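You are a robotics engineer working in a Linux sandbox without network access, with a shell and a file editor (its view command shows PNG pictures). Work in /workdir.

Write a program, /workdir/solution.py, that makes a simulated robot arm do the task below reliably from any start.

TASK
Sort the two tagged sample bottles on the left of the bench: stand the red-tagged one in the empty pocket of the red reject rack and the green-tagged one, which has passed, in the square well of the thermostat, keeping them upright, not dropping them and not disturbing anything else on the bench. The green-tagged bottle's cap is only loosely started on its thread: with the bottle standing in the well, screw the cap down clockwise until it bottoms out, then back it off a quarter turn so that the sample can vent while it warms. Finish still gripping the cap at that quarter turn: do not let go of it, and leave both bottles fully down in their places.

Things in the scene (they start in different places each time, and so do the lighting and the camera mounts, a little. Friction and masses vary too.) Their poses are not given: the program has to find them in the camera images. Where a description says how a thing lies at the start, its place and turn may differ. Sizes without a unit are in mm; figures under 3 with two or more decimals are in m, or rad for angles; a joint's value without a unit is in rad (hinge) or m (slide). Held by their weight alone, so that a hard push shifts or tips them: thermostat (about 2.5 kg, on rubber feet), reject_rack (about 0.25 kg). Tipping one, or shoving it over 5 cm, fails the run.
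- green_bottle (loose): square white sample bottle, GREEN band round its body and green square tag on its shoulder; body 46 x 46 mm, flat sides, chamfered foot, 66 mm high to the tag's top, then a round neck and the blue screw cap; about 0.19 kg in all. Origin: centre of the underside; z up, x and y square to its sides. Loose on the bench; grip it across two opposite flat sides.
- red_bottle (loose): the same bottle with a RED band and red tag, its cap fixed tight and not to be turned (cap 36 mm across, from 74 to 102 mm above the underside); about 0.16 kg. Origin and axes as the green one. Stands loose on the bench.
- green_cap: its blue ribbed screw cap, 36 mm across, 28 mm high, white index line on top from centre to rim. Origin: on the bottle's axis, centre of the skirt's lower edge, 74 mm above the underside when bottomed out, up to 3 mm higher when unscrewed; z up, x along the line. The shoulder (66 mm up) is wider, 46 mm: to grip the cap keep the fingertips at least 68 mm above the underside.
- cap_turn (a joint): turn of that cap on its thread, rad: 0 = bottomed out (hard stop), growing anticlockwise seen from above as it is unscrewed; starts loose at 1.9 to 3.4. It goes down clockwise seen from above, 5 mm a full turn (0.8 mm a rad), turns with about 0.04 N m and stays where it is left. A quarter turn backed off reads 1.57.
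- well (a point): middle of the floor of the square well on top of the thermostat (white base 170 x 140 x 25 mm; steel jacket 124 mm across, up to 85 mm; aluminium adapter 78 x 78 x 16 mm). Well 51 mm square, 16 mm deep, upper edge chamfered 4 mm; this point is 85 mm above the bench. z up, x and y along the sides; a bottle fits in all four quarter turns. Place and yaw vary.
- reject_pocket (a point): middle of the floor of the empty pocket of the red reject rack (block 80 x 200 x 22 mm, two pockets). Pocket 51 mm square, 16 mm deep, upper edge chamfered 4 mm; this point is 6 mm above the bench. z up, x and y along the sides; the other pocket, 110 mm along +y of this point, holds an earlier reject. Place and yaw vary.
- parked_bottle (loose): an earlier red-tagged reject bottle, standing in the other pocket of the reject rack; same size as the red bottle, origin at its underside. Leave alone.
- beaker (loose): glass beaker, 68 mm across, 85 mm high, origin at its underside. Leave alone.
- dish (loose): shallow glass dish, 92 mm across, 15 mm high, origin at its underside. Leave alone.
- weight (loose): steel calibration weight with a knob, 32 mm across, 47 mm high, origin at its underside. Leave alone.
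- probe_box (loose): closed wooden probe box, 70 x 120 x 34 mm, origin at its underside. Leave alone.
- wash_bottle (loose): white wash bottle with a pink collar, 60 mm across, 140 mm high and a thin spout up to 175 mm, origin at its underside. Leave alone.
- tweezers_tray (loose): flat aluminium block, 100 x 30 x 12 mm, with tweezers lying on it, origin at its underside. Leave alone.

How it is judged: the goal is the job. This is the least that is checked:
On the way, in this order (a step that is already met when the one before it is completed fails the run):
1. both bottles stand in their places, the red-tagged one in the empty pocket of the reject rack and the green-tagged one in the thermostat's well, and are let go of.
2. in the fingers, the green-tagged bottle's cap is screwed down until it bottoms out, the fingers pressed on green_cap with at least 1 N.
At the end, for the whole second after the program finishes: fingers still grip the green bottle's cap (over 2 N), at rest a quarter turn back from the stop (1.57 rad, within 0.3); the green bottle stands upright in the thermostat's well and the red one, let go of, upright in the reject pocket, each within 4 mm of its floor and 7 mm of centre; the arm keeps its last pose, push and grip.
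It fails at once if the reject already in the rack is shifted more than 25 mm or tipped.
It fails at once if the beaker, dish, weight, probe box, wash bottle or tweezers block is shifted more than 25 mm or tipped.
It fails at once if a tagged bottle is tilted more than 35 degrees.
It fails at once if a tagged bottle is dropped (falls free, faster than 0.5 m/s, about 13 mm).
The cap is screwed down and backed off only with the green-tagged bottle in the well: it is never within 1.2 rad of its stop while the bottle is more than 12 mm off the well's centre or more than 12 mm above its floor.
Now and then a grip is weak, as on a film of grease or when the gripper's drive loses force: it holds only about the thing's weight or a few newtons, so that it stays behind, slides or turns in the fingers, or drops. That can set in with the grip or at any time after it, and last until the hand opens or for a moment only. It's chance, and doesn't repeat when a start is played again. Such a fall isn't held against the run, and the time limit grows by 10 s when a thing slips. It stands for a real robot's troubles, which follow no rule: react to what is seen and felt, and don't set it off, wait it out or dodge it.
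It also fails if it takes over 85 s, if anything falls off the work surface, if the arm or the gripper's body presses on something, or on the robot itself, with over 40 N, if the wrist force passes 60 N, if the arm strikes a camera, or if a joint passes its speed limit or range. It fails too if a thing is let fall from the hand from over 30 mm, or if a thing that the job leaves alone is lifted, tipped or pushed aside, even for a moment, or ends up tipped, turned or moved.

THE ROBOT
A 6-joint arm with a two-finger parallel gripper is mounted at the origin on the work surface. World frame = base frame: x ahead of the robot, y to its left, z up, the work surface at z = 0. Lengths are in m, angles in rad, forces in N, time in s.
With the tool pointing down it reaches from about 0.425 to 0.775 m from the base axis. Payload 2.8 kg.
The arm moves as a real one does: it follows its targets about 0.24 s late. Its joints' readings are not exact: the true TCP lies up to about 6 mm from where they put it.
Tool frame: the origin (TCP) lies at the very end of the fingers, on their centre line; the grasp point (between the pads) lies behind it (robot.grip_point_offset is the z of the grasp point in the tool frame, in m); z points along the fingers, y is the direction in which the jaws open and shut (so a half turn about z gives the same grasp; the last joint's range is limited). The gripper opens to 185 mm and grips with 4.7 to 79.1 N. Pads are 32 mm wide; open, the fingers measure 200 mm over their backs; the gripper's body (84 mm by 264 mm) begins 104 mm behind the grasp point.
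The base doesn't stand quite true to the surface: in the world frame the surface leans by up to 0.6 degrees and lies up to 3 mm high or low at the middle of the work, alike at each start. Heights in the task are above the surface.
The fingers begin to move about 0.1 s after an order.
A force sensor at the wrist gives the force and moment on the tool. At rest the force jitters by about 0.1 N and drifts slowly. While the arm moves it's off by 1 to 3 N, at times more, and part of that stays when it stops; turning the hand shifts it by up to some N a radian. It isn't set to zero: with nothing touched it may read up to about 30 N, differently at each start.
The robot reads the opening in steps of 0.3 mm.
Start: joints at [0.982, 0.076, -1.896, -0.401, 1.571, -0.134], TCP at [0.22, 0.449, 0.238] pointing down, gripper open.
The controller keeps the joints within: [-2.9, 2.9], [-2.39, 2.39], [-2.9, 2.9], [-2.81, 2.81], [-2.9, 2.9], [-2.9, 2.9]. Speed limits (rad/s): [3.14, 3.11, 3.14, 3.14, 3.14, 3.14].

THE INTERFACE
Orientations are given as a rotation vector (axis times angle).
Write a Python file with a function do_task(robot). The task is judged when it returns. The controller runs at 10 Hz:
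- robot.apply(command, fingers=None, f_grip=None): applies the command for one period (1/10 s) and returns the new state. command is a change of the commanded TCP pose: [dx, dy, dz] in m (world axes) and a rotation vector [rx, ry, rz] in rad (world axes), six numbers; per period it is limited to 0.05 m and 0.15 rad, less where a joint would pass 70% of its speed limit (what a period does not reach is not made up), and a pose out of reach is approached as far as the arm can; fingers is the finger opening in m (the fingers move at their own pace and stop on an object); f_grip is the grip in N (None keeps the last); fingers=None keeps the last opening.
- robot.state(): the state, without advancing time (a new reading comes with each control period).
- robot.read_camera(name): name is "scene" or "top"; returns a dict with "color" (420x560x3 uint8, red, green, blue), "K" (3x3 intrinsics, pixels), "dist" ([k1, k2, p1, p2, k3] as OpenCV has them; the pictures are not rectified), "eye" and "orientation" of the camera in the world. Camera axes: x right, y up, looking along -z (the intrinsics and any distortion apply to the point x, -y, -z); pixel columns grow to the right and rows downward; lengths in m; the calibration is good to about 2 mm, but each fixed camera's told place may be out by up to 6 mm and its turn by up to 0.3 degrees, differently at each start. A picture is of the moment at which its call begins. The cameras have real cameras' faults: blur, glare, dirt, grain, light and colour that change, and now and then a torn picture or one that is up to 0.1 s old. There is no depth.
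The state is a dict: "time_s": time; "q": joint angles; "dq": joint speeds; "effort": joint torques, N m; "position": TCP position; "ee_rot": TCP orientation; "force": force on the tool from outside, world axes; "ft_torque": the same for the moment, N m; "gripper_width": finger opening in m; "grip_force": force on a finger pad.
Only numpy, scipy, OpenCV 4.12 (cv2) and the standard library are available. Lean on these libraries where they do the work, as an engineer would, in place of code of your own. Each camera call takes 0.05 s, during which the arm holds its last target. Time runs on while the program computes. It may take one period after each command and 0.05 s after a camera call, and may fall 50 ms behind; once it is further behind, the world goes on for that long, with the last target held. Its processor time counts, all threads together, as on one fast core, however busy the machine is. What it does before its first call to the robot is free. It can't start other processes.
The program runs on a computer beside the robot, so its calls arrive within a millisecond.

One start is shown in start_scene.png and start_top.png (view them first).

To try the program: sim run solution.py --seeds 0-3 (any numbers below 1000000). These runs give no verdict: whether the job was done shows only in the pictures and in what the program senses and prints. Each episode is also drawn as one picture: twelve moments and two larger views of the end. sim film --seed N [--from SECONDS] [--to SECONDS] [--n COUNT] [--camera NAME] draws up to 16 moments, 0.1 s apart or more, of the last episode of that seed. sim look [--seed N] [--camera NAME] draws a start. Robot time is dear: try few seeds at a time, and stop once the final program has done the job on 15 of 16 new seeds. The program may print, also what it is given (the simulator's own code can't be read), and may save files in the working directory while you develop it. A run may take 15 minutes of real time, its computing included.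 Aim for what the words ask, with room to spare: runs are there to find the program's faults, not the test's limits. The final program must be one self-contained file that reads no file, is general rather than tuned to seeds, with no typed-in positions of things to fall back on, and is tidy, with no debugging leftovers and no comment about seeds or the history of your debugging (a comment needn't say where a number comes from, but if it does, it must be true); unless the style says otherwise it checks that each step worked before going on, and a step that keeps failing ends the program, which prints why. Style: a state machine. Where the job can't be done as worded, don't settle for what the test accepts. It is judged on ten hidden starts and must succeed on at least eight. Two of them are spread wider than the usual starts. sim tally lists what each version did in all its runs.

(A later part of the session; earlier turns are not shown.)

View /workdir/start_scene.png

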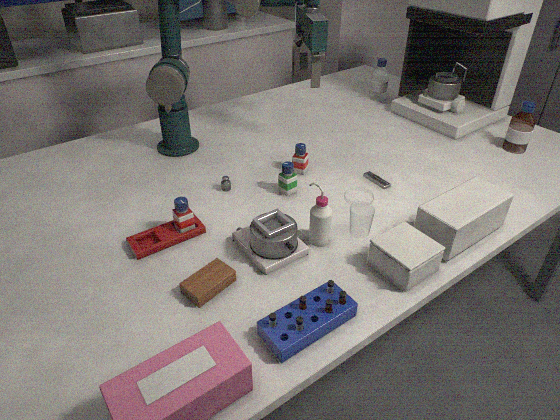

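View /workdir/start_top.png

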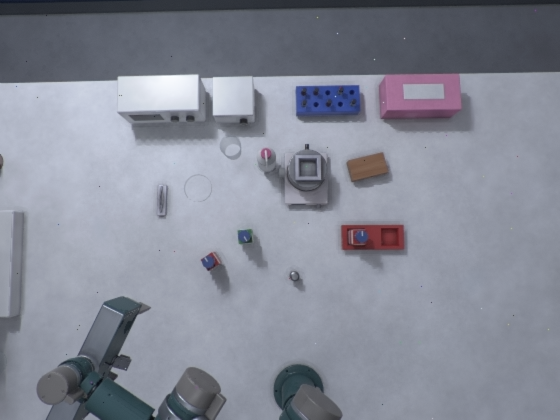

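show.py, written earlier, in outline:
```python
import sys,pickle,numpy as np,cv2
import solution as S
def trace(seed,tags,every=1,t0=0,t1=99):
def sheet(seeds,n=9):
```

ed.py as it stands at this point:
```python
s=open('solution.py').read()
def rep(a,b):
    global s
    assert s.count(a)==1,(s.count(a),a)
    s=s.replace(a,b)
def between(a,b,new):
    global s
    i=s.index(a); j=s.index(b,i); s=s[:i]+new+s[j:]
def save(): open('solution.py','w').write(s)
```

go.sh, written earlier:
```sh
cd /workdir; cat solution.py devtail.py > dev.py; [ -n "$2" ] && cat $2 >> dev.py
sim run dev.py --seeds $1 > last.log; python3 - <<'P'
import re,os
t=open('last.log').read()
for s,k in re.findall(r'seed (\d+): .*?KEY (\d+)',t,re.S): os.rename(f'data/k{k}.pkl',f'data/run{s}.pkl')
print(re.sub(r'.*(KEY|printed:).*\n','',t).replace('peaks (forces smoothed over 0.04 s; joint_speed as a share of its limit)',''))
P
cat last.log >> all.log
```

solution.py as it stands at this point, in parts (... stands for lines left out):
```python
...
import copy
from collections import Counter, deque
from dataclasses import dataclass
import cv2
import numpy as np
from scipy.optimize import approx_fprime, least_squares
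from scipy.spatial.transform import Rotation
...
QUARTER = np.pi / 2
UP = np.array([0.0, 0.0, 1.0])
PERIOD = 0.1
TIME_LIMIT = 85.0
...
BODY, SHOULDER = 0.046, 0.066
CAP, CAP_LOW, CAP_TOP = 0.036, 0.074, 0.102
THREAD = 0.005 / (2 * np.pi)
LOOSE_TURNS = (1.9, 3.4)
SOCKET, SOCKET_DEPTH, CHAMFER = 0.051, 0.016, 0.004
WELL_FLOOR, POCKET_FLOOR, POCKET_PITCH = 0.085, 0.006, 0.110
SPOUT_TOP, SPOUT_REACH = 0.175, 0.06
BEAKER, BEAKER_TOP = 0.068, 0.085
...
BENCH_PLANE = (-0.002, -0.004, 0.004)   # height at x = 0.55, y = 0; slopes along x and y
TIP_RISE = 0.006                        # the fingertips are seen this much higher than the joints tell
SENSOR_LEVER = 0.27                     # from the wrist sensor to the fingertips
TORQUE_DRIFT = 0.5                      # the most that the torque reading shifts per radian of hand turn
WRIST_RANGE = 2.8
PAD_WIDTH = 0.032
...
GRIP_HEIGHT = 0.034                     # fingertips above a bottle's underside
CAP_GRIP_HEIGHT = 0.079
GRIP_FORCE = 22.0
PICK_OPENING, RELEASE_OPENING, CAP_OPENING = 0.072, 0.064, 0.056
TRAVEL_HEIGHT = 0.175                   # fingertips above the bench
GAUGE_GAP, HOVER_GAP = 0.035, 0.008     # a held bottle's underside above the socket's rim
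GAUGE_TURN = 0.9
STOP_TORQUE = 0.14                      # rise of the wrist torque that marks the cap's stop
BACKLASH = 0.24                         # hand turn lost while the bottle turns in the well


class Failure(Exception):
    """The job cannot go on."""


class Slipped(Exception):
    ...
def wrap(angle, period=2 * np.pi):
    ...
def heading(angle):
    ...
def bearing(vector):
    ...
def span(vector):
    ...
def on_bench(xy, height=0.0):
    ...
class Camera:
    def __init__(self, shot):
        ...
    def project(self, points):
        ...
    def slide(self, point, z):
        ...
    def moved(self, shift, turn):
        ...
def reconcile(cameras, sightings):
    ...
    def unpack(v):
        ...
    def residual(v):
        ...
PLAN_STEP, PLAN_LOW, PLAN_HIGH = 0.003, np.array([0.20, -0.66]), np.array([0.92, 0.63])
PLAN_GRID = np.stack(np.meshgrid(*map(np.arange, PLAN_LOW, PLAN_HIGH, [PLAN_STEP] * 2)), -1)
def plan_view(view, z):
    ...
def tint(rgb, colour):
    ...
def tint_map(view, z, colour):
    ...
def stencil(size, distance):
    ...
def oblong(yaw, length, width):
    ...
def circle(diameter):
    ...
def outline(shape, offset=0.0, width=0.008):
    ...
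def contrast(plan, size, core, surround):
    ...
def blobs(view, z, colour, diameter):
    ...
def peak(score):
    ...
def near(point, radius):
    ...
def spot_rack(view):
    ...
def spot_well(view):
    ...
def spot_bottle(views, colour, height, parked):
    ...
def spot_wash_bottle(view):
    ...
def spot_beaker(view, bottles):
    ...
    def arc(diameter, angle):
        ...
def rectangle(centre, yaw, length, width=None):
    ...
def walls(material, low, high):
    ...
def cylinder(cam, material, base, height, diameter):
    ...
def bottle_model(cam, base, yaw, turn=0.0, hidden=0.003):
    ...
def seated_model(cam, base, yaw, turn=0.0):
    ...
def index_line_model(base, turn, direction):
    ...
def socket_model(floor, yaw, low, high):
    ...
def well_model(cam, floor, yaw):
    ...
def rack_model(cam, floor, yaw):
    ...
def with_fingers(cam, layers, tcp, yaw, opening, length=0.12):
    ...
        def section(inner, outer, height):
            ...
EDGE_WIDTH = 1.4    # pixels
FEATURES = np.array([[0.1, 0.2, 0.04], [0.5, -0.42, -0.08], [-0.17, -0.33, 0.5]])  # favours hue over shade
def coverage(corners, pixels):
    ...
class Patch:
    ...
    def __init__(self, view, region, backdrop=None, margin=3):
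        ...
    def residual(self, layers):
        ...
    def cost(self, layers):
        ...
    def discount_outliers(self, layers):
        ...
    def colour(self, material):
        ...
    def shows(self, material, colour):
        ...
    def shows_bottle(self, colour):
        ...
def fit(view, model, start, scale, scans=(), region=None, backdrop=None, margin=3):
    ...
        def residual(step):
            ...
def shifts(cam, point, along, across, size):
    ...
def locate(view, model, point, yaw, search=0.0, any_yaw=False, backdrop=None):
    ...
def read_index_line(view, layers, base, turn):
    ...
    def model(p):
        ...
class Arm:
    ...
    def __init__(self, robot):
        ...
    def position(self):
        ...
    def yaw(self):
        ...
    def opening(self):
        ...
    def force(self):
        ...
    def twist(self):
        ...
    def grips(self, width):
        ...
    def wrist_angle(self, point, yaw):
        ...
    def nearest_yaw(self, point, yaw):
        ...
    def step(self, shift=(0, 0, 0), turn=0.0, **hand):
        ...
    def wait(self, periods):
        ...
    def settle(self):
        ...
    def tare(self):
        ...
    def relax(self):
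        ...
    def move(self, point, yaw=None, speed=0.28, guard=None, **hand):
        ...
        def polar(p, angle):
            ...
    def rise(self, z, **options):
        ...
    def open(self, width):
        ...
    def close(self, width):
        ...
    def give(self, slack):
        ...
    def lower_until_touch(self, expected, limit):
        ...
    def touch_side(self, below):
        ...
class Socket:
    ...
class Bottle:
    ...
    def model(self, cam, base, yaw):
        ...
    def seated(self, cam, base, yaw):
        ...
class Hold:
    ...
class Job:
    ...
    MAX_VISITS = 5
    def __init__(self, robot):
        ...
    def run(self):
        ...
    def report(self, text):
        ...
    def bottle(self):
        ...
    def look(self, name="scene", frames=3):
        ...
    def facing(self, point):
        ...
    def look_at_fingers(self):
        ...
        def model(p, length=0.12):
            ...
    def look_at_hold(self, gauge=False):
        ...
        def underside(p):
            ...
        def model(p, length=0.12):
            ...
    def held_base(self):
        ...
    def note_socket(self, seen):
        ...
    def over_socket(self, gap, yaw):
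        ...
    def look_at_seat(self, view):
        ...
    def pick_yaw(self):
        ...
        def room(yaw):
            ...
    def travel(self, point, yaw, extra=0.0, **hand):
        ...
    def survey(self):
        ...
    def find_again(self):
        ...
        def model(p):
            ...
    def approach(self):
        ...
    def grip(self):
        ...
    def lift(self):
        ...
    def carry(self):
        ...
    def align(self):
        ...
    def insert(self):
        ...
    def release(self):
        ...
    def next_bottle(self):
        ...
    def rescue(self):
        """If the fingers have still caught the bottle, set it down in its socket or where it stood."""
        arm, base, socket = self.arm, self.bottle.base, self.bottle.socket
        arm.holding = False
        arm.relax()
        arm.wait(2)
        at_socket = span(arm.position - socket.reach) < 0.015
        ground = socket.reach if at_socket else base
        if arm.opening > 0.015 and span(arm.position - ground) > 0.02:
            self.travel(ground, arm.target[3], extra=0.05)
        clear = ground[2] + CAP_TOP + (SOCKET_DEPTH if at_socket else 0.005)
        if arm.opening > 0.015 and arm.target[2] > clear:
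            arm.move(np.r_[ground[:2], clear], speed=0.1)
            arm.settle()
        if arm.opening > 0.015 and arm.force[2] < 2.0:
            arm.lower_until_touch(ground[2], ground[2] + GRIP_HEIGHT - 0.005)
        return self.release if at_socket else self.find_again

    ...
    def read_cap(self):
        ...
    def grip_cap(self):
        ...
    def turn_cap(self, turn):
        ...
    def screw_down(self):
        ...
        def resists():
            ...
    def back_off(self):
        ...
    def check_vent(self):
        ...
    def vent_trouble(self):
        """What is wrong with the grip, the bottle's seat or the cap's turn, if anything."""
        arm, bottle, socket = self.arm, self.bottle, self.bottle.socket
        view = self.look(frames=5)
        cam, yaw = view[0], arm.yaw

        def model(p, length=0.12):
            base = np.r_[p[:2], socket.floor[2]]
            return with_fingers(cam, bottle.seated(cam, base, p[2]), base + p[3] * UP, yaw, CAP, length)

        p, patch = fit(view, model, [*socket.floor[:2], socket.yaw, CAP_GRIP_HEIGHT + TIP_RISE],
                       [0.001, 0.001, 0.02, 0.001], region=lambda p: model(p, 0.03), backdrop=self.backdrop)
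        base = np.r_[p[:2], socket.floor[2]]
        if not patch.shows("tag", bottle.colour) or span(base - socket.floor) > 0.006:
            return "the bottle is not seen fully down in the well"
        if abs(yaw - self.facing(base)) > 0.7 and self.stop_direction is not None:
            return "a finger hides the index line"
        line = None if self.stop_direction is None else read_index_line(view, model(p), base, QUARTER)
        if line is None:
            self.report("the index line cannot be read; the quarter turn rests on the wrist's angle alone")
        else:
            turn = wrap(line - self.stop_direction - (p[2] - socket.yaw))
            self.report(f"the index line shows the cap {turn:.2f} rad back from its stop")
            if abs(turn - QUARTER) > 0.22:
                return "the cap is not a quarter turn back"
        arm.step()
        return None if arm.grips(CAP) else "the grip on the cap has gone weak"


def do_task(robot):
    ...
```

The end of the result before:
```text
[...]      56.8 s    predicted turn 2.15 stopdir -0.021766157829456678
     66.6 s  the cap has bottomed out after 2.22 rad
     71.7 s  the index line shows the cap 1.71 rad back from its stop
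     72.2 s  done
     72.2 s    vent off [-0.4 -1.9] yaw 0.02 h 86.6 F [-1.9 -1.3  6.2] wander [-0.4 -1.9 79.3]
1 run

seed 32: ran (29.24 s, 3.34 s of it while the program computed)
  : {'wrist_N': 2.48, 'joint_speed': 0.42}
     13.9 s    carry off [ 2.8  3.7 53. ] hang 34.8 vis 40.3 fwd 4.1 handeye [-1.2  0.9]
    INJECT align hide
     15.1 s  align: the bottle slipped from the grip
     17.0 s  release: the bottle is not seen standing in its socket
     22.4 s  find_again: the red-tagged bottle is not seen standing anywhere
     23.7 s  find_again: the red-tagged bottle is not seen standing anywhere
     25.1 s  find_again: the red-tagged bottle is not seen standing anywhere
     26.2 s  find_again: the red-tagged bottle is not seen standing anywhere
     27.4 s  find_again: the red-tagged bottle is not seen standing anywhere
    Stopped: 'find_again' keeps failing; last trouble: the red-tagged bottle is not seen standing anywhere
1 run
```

```bash
cd /workdir; python3 - <<'E'
from show import *
L,I,F=pickle.load(open('data/run32.pkl','rb'))
a=[x[2][:,:,::-1] for x in I if x[0]=='find_again'][:2]
cv2.imwrite('pics/z.png',cv2.resize(np.hstack([a[0][150:330,260:480],a[1][130:310,40:260]]),None,fx=4,fy=4))
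E
```

View /workdir/pics/z.png

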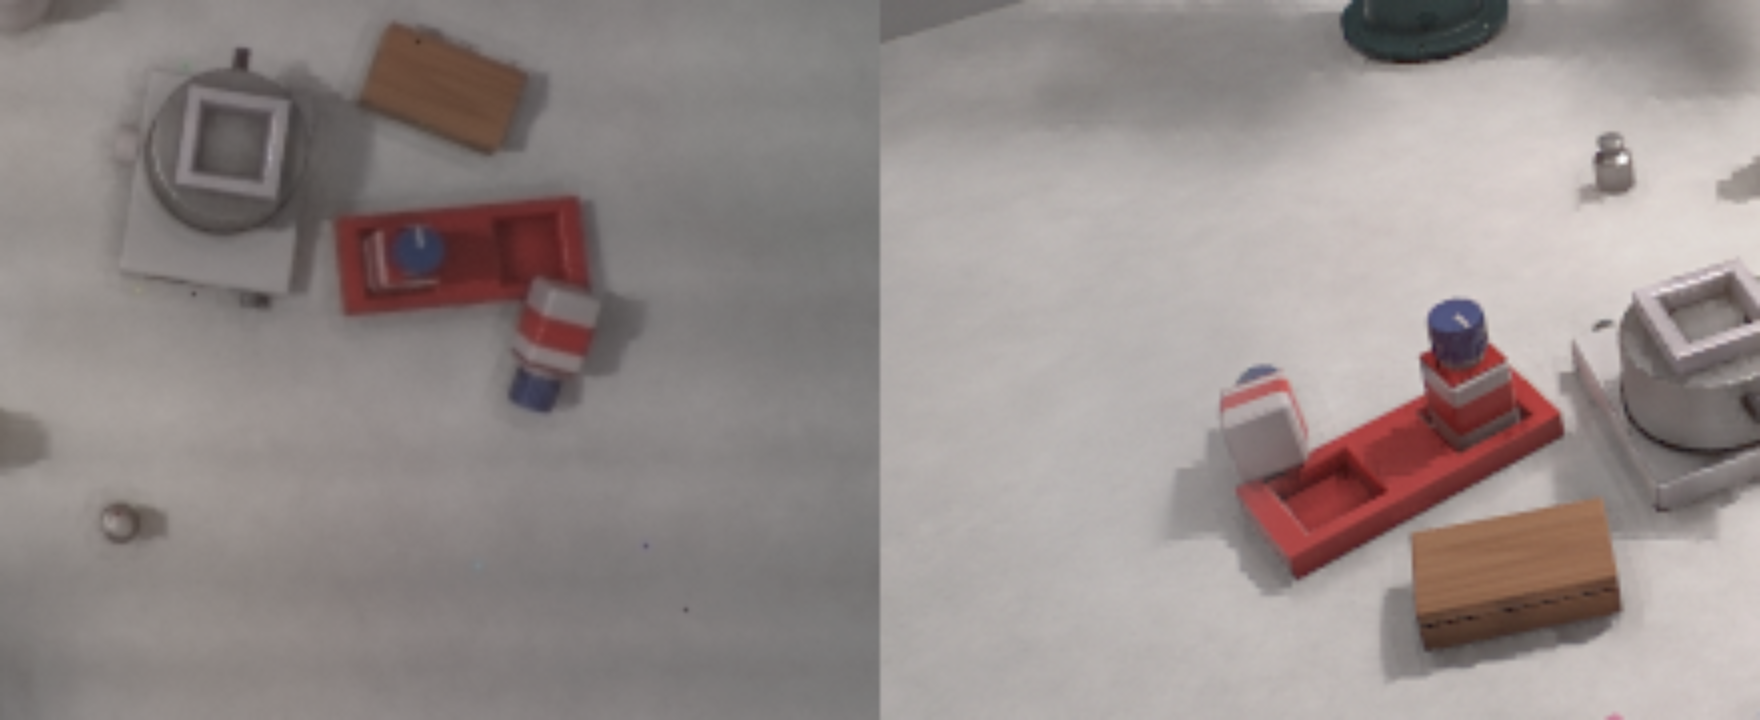

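```bash
cd /workdir; python3 - <<'E'
from ed import *
rep("arm.force[2] < 2.0","arm.force[2] < 5.0")
rep("BACKLASH = 0.24 ","BACKLASH = 0.21 ")
rep("abs(yaw - self.facing(base)) > 0.7","abs(wrap(yaw - self.facing(base), np.pi)) > 0.7")
save()
E
wc solution.py; awk 'length>120{print FILENAME": "NR}' solution.py; sed -n '1,62p;/^# -* the arm/,$p' solution.py | head -420
run(){ (echo "FAULTS=$2; LOW=$3"; cat inj.py) > i.py; bash go.sh $1 i.py 2>&1 | grep -v -e fingers\ \\[ -e drawn ; }
run 32 "[('align',1,3,'hide',3)]" "{}"
```

```text
 1171  6141 51636 solution.py
"""Sort two tagged sample bottles, then screw down and vent the green one's cap.

Things are found by fitting simple 3-D models to the pictures of both cameras.
Cameras and arm are each out by more than a socket's play, so a held bottle is
lined up with its socket in one and the same picture and then lowered by feel.
The cap's stop is found by feel, and the quarter turn is checked on the cap's
index line. The job itself is the state machine in class Job.
"""
import copy
from collections import Counter, deque
from dataclasses import dataclass

import cv2
import numpy as np
from scipy.optimize import approx_fprime, least_squares
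from scipy.spatial.transform import Rotation

cv2.setNumThreads(1)

QUARTER = np.pi / 2
UP = np.array([0.0, 0.0, 1.0])
PERIOD = 0.1
TIME_LIMIT = 85.0

# The things (m, rad).
BODY, SHOULDER = 0.046, 0.066
CAP, CAP_LOW, CAP_TOP = 0.036, 0.074, 0.102
THREAD = 0.005 / (2 * np.pi)
LOOSE_TURNS = (1.9, 3.4)
SOCKET, SOCKET_DEPTH, CHAMFER = 0.051, 0.016, 0.004
WELL_FLOOR, POCKET_FLOOR, POCKET_PITCH = 0.085, 0.006, 0.110
SPOUT_TOP, SPOUT_REACH = 0.175, 0.06
BEAKER, BEAKER_TOP = 0.068, 0.085

# The cell.
BENCH_PLANE = (-0.002, -0.004, 0.004)   # height at x = 0.55, y = 0; slopes along x and y
TIP_RISE = 0.006                        # the fingertips are seen this much higher than the joints tell
SENSOR_LEVER = 0.27                     # from the wrist sensor to the fingertips
TORQUE_DRIFT = 0.5                      # the most that the torque reading shifts per radian of hand turn
WRIST_RANGE = 2.8
PAD_WIDTH = 0.032

# How the job is done.
GRIP_HEIGHT = 0.034                     # fingertips above a bottle's underside
CAP_GRIP_HEIGHT = 0.079
GRIP_FORCE = 22.0
PICK_OPENING, RELEASE_OPENING, CAP_OPENING = 0.072, 0.064, 0.056
TRAVEL_HEIGHT = 0.175                   # fingertips above the bench
GAUGE_GAP, HOVER_GAP = 0.035, 0.008     # a held bottle's underside above the socket's rim
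GAUGE_TURN = 0.9
STOP_TORQUE = 0.14                      # rise of the wrist torque that marks the cap's stop
BACKLASH = 0.21                         # hand turn lost while the bottle turns in the well


class Failure(Exception):
    """The job cannot go on."""


class Slipped(Exception):
    """The bottle's body is no longer between the fingers."""


# ---------------------------------------------------------------- the arm

class Arm:
    """The hand points straight down throughout; a pose is (x, y, z, yaw)."""

    def __init__(self, robot):
        self.robot = robot
        self.state = robot.state()
        self.target = np.r_[self.state["position"], 0.0]
        self.target[3] = wrap(self.yaw)
        self.holding = False
        self.zero_force, self.zero_moment = self.state["force"], self.state["ft_torque"]

    @property
    def position(self):
        return self.state["position"]

    @property
    def yaw(self):
        x_axis = Rotation.from_rotvec(self.state["ee_rot"]).apply([1, 0, 0])
        return self.target[3] + wrap(bearing(x_axis) - self.target[3])

    @property
    def opening(self):
        return self.state["gripper_width"]

    @property
    def force(self):
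        return self.state["force"] - self.zero_force

    @property
    def twist(self):
        return self.state["ft_torque"][2]

    def grips(self, width):
        return abs(self.opening - width) < 0.003 and self.state["grip_force"] > GRIP_FORCE / 2

    def wrist_angle(self, point, yaw):
        """The last joint's angle, roughly, if the hand stood over the point at this yaw."""
        return self.state["q"][5] + bearing(point) - bearing(self.position) - (yaw - self.yaw)

    def nearest_yaw(self, point, yaw):
        """Of the equivalent grasps, the one that is soonest reached."""
        options = self.yaw + wrap(yaw - self.yaw, np.pi) + np.array([0, -np.pi, np.pi])
        options = [a for a in options if abs(self.wrist_angle(point, a)) < WRIST_RANGE]
        return min(options, key=lambda a: abs(a - self.yaw))

    def step(self, shift=(0, 0, 0), turn=0.0, **hand):
        self.state = self.robot.apply([*shift, 0.0, 0.0, turn], **hand)
        self.target = self.target + np.r_[shift, turn]
        if self.holding and self.opening < BODY - 0.004:
            raise Slipped

    def wait(self, periods):
        for _ in range(periods):
            self.step()

    def settle(self):
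        for _ in range(8):
            self.step()
            if np.abs(self.state["dq"]).max() < 0.015:
                return

    def tare(self):
        readings = []
        for _ in range(2):
            self.step()
            readings.append([self.state["force"], self.state["ft_torque"]])
        self.zero_force, self.zero_moment = np.mean(readings, 0)

    def relax(self):
        """Take the target back to where the hand is, which ends any push."""
        self.step(np.clip(self.position - self.target[:3], -0.025, 0.025))

    def move(self, point, yaw=None, speed=0.28, guard=None, **hand):
        """Go smoothly along an arc round the base. False if stopped by a force over `guard`."""
        def polar(p, angle):
            return np.array([span(p), bearing(p), p[2], angle])

        start = polar(self.target, self.target[3])
        change = polar(point, self.target[3] if yaw is None else yaw) - start
        length = np.linalg.norm(change[:3] * [1, start[0] + change[0] / 2, 1])
        turn = max(abs(change[3]) / 0.9, abs(change[3] - change[1]) / 1.2)
        duration = max(length / speed, np.sqrt(length / 0.25), turn)
        for u in np.linspace(0, 1, int(duration / PERIOD) + 3)[1:]:
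            radius, azimuth, z, angle = start + change * u * u * (3 - 2 * u)
            self.step(radius * heading(azimuth) + z * UP - self.target[:3], angle - self.target[3], **hand)
            if guard and np.linalg.norm(self.force) > guard:
                self.relax()
                return False
        return True

    def rise(self, z, **options):
        if z > self.target[2] + 0.001:
            self.move(np.r_[self.target[:2], z], **options)

    def open(self, width):
        self.holding = False
        self.step(fingers=width, f_grip=GRIP_FORCE)
        self.wait(3)

    def close(self, width):
        """Close gently on a thing of this width. True if it is firmly held."""
        for opening in np.arange(self.opening, width - 0.008, -0.009)[1:]:
            self.step(fingers=opening, f_grip=GRIP_FORCE)
        self.step(fingers=0.0)
        for _ in range(6):
            self.step()
            if self.grips(width):
                return True
        return False

    def give(self, slack):
        """A sideways step that gives way to any force over `slack`."""
        side = self.force * [1, 1, 0]
        size = span(side)
        return side / max(size, 1e-6) * min(0.00012 * max(size - slack, 0), 0.0006)

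    def lower_until_touch(self, expected, limit):
        """Lower the hand, slowly near the expected height, until it is borne up. False at the limit."""
        self.tare()
        while self.target[2] > limit:
            drop = 0.001 if self.target[2] > expected + 0.001 else 0.0004
            self.step(self.give(0.8) - drop * UP)
            if self.force[2] > 3.5:
                self.relax()
                return True
        return False

    def touch_side(self, below):
        """Direction from the hand's axis to a touch this far below the fingertips."""
        moment = self.state["ft_torque"] - self.zero_moment
        return np.cross(UP, moment) - (SENSOR_LEVER + below) * self.force * [1, 1, 0]


# ---------------------------------------------------------------- the job

@dataclass
class Socket:
    floor: np.ndarray           # as the cameras see it
    yaw: float
    reach: np.ndarray           # the same point as the arm's joints count it
    reach_checked: bool = False


@dataclass
class Bottle:
    colour: str
    turn: float                 # how far its cap is taken to be unscrewed
    base: np.ndarray
    yaw: float
    socket: Socket

    def model(self, cam, base, yaw):
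        return bottle_model(cam, base, yaw, self.turn)

    def seated(self, cam, base, yaw):
        return seated_model(cam, base, yaw, self.turn)


@dataclass
class Hold:
    """How a bottle sits in the hand."""
    hang: float                 # underside below the fingertips, as the joints count it
    seen_hang: float            # the same in the pictures
    forward: float = 0.0        # offset along the pads' width


class Job:
    """Each state is a method that does one step, checks it and returns the next state."""

    MAX_VISITS = 5

    def __init__(self, robot):
        self.robot = robot
        self.arm = Arm(robot)
        self.home = self.arm.target.copy()
        self.cameras = {}
        self.todo = []
        self.backdrop = self.parked = self.wash_bottle = self.obstacles = None
        self.hold = self.stop_direction = None
        self.cap_turn = LOOSE_TURNS[1]
        self.eased = 0.0
        self.cap_redone = False

    def run(self):
        state, visits = self.survey, Counter()
        reason = None
        while state:
            key = (state.__name__, len(self.todo))
            visits[key] += 1
            if visits[key] > self.MAX_VISITS:
                raise Failure(f"'{state.__name__}' keeps failing; last trouble: {reason}")
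            try:
                outcome = state()
            except Slipped:
                outcome = self.rescue, "the bottle slipped from the grip"
            state, trouble = outcome if isinstance(outcome, tuple) else (outcome, None)
            if trouble:
                reason = trouble
                self.report(f"{key[0]}: {trouble}")

    def report(self, text):
        print(f"{self.arm.state['time_s']:5.1f} s  {text}")

    @property
    def bottle(self):
        return self.todo[0]

    # ---- looking

    def look(self, name="scene", frames=3):
        """Camera and picture; the median of several frames hides grain and torn frames."""
        shots = [self.robot.read_camera(name) for _ in range(frames)]
        cam = self.cameras.setdefault(name, Camera(shots[0]))
        return cam, np.sort([shot["color"] for shot in shots], axis=0)[frames // 2].astype(np.float32)

    def facing(self, point):
        """The yaw at which the scene camera looks straight through between the fingers."""
        return bearing(point) + wrap(bearing(point - self.cameras["scene"].eye) - bearing(point), np.pi)

    def look_at_fingers(self):
        """How far the open fingers are seen, sideways, from where the joints put them."""
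        arm, view = self.arm, self.look()
        cam, tcp, yaw = view[0], arm.position + TIP_RISE * UP, arm.yaw

        def model(p, length=0.12):
            return with_fingers(cam, [], tcp + np.r_[p, 0.0], yaw, arm.opening, length)

        scan = shifts(cam, tcp, [-0.008, 0, 0.008], np.linspace(-0.008, 0.008, 5), 2)
        offset, _ = fit(view, model, [0, 0], [0.001] * 2, [scan], lambda p: model(p, 0.06), self.backdrop)
        return np.r_[offset, 0.0] if span(offset) < 0.014 else np.zeros(3)

    def look_at_hold(self, gauge=False):
        """Where the held bottle's underside is seen, or None. Notes any slide in the fingers.

        With `gauge`, for a hand turned aside, also measures the offset along the pads.
        """
        arm, hold, bottle = self.arm, self.hold, self.bottle
        view = self.look()
        cam, tcp, yaw = view[0], arm.position, arm.yaw
        in_socket = tcp[2] - hold.hang < bottle.socket.floor[2] + SOCKET_DEPTH / 2
        shape = bottle.seated if in_socket else bottle.model

        def underside(p):
            return np.r_[p[:2], tcp[2] - p[2]] + heading(yaw) * (p[3] if gauge else hold.forward)

        def model(p, length=0.12):
            return with_fingers(cam, shape(cam, underside(p), yaw), np.r_[p[:2], tcp[2]], yaw, BODY, length)

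        start = np.r_[(tcp + bottle.socket.floor - bottle.socket.reach)[:2], hold.seen_hang, [0.0] * gauge]
        size, scans = len(start), []
        slides = [np.eye(size)[2] * s for s in np.arange(-0.006, 0.031, 0.006)]
        if gauge:
            scans.append(shifts(cam, tcp, np.linspace(-0.014, 0.014, 5), np.linspace(-0.01, 0.01, 5), size))
        scans.append([a + b for a in shifts(cam, tcp, [-0.006, 0, 0.006], [0], size) for b in slides])
        p, patch = fit(view, model, start, [0.001] * size, scans, lambda p: model(p, 0.06), self.backdrop)
        if not patch.shows("tag", bottle.colour):
            return None

        slide = p[2] - hold.seen_hang
        if abs(slide) > 0.006:
            hold.hang += slide
            hold.seen_hang = p[2]
        if gauge:
            hold.seen_hang, hold.forward = p[2], p[3]
        return cam.slide(underside(p), tcp[2] - hold.hang)

    def held_base(self):
        """The held bottle's underside as the joints count it."""
        return self.arm.position + heading(self.arm.yaw) * self.hold.forward - self.hold.hang * UP

    def note_socket(self, seen):
        """Update where the arm must go to meet the socket, from the held bottle's seen place."""
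        socket = self.bottle.socket
        socket.reach[:2] = (self.held_base() + socket.floor - seen)[:2]
        socket.reach_checked = True

    def over_socket(self, gap, yaw):
        """The fingertips' place with the held bottle centred at a gap above the rim."""
        lift = SOCKET_DEPTH + gap + self.hold.hang
        return self.bottle.socket.reach - heading(yaw) * self.hold.forward + lift * UP

    def look_at_seat(self, view):
        """Base and yaw of the bottle if it is seen standing on its socket's floor, else None."""
        bottle, socket = self.bottle, self.bottle.socket
        base, yaw, patch = locate(view, bottle.seated, socket.floor, socket.yaw, 0.008, backdrop=self.backdrop)
        square = abs(wrap(yaw - socket.yaw, QUARTER)) < 0.25
        centred = span(base - socket.floor) < 0.006
        return (base, yaw) if patch.shows_bottle(bottle.colour) and square and centred else None

    # ---- planning

    def pick_yaw(self):
        """Across whichever pair of sides leaves fingers and hand the most room."""
        bottle = self.bottle
        others = self.obstacles + [(other.base, 0.033) for other in self.todo[1:]]

        def room(yaw):
            fingers, hand = oblong(yaw, PAD_WIDTH, PICK_OPENING + 0.025), oblong(yaw, 0.084, 0.264)
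            gaps = [fingers(*(centre[:2] - bottle.base[:2])) - radius for centre, radius in others]
            gaps.append(hand(*(self.wash_bottle - bottle.base[:2])) - SPOUT_REACH)
            return min(*gaps, 0.04) - 0.002 * abs(yaw - self.arm.yaw)

        return max((self.arm.nearest_yaw(bottle.base, bottle.yaw + a) for a in (0, QUARTER)), key=room)

    def travel(self, point, yaw, extra=0.0, **hand):
        """Rise, then cross to above the point, higher if the way passes the wash bottle."""
        here, wash = self.arm.target, self.wash_bottle
        radii, azimuths = np.linspace([span(here), bearing(here)], [span(point), bearing(point)], 30).T
        passing = min(span(r * heading(a)[:2] - wash) for r, a in zip(radii, azimuths))
        height = TRAVEL_HEIGHT if passing > SPOUT_REACH + 0.07 else SPOUT_TOP + 0.07
        z = max(height + extra, point[2])
        self.arm.rise(z)
        self.arm.move(np.r_[point[:2], z], yaw, **hand)

    # ---- states: finding things

    def survey(self):
        self.cameras = {}
        views = {name: self.look(name, 5) for name in ("top", "scene")}
        rack_score, pocket_xy, rack_yaw = spot_rack(views["top"])
        well_score, well_xy, well_yaw = spot_well(views["top"])
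        if rack_score < 0.08 or well_score < 0.45:
            return self.survey, "the reject rack or the thermostat is not to be seen"
        self.parked = pocket_xy + heading(rack_yaw + QUARTER)[:2] * POCKET_PITCH
        turns = {"red": 0.0, "green": np.mean(LOOSE_TURNS)}
        things = {"pocket": (rack_model, on_bench(pocket_xy, POCKET_FLOOR), rack_yaw)}
        for colour, turn in turns.items():
            score, xy = spot_bottle(views, colour, 0.0, self.parked)
            if score < 0.04:
                return self.survey, f"the {colour}-tagged bottle is not to be seen"
            things[colour] = (lambda *pose, turn=turn: bottle_model(*pose, turn), on_bench(xy), 0.0)
        things["well"] = (well_model, on_bench(well_xy, WELL_FLOOR), well_yaw)

        seen, yaws, offset = {"top": [], "scene": []}, {}, np.zeros(3)
        for name, (model, point, yaw) in things.items():
            point, top_yaw, _ = locate(views["top"], model, point, yaw, any_yaw=name in turns)
            seen["top"].append(point)
            search = 0.016 if name == "pocket" else 0.01
            point, yaw, _ = locate(views["scene"], model, point + offset, top_yaw, search)
            seen["scene"].append(point)
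            yaws[name] = top_yaw + wrap(yaw - top_yaw, QUARTER) / 2
            offset = np.mean(np.subtract(seen["scene"], seen["top"]), 0)

        self.cameras, points, disagreement = reconcile(self.cameras, seen)
        if disagreement > 2.0:
            return self.survey, "the two cameras disagree"
        points = dict(zip(things, points))
        self.todo = [Bottle(colour, turns[colour], points[colour], yaws[colour],
                            Socket(points[place], yaws[place], points[place].copy()))
                     for colour, place in (("red", "pocket"), ("green", "well"))]
        top = self.cameras["top"], views["top"][1]
        self.backdrop = views["scene"][1]
        self.wash_bottle = spot_wash_bottle(top)
        self.obstacles = [(points["well"], 0.085), (self.parked, 0.033)]
        self.obstacles += [(xy, BEAKER / 2) for xy in spot_beaker(top, [b.base for b in self.todo])]
        return self.approach
seed 32: ran (49.63 s, 2.27 s of it while the program computed)
  : {'wrist_N': 26.26, 'joint_speed': 0.49}
     13.5 s    carry off [ 2.7  3.7 53. ] hang 34.8 vis 40.3 fwd 4.1 handeye [-1.3  1. ]
     15.3 s    align off [-0.1  0.3 24.9] hang 34.8 vis 40.8 fwd 4.1 handeye [-1.6  0.8]
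     19.1 s    insert off [ 0.4 -0.4  0.3] hang 34.8 vis 40.5 fwd 4.1 handeye [-1.7  0.7]
     20.9 s    seat [ 0.8 -0.9] yaw -0.00
     20.9 s  the red-tagged bottle stands in its place
     32.0 s    carry off [-5.7  1.5 52.6] hang 34.8 vis 40.3 fwd -4.8 handeye [-1.5  2.4]
    INJECT align hide
     33.1 s  align: the bottle slipped from the grip
     34.9 s    seat [-0.9 -1.4] yaw -0.02
     34.9 s  the green-tagged bottle stands in its place
     34.9 s    seat [-0.9 -1.4] yaw -0.02
     34.9 s    predicted turn 3.21 stopdir -1.7432004699737496
     44.6 s  the cap has bottomed out after 3.32 rad
     47.8 s  the index line cannot be read; the quarter turn rests on the wrist's angle alone
     48.3 s  done
     48.3 s    vent off [-3.   0.8] yaw 0.02 h 85.1 F [ 0.3  0.1 -2.5] wander [-1.5  0.8 79. ]
1 run
```

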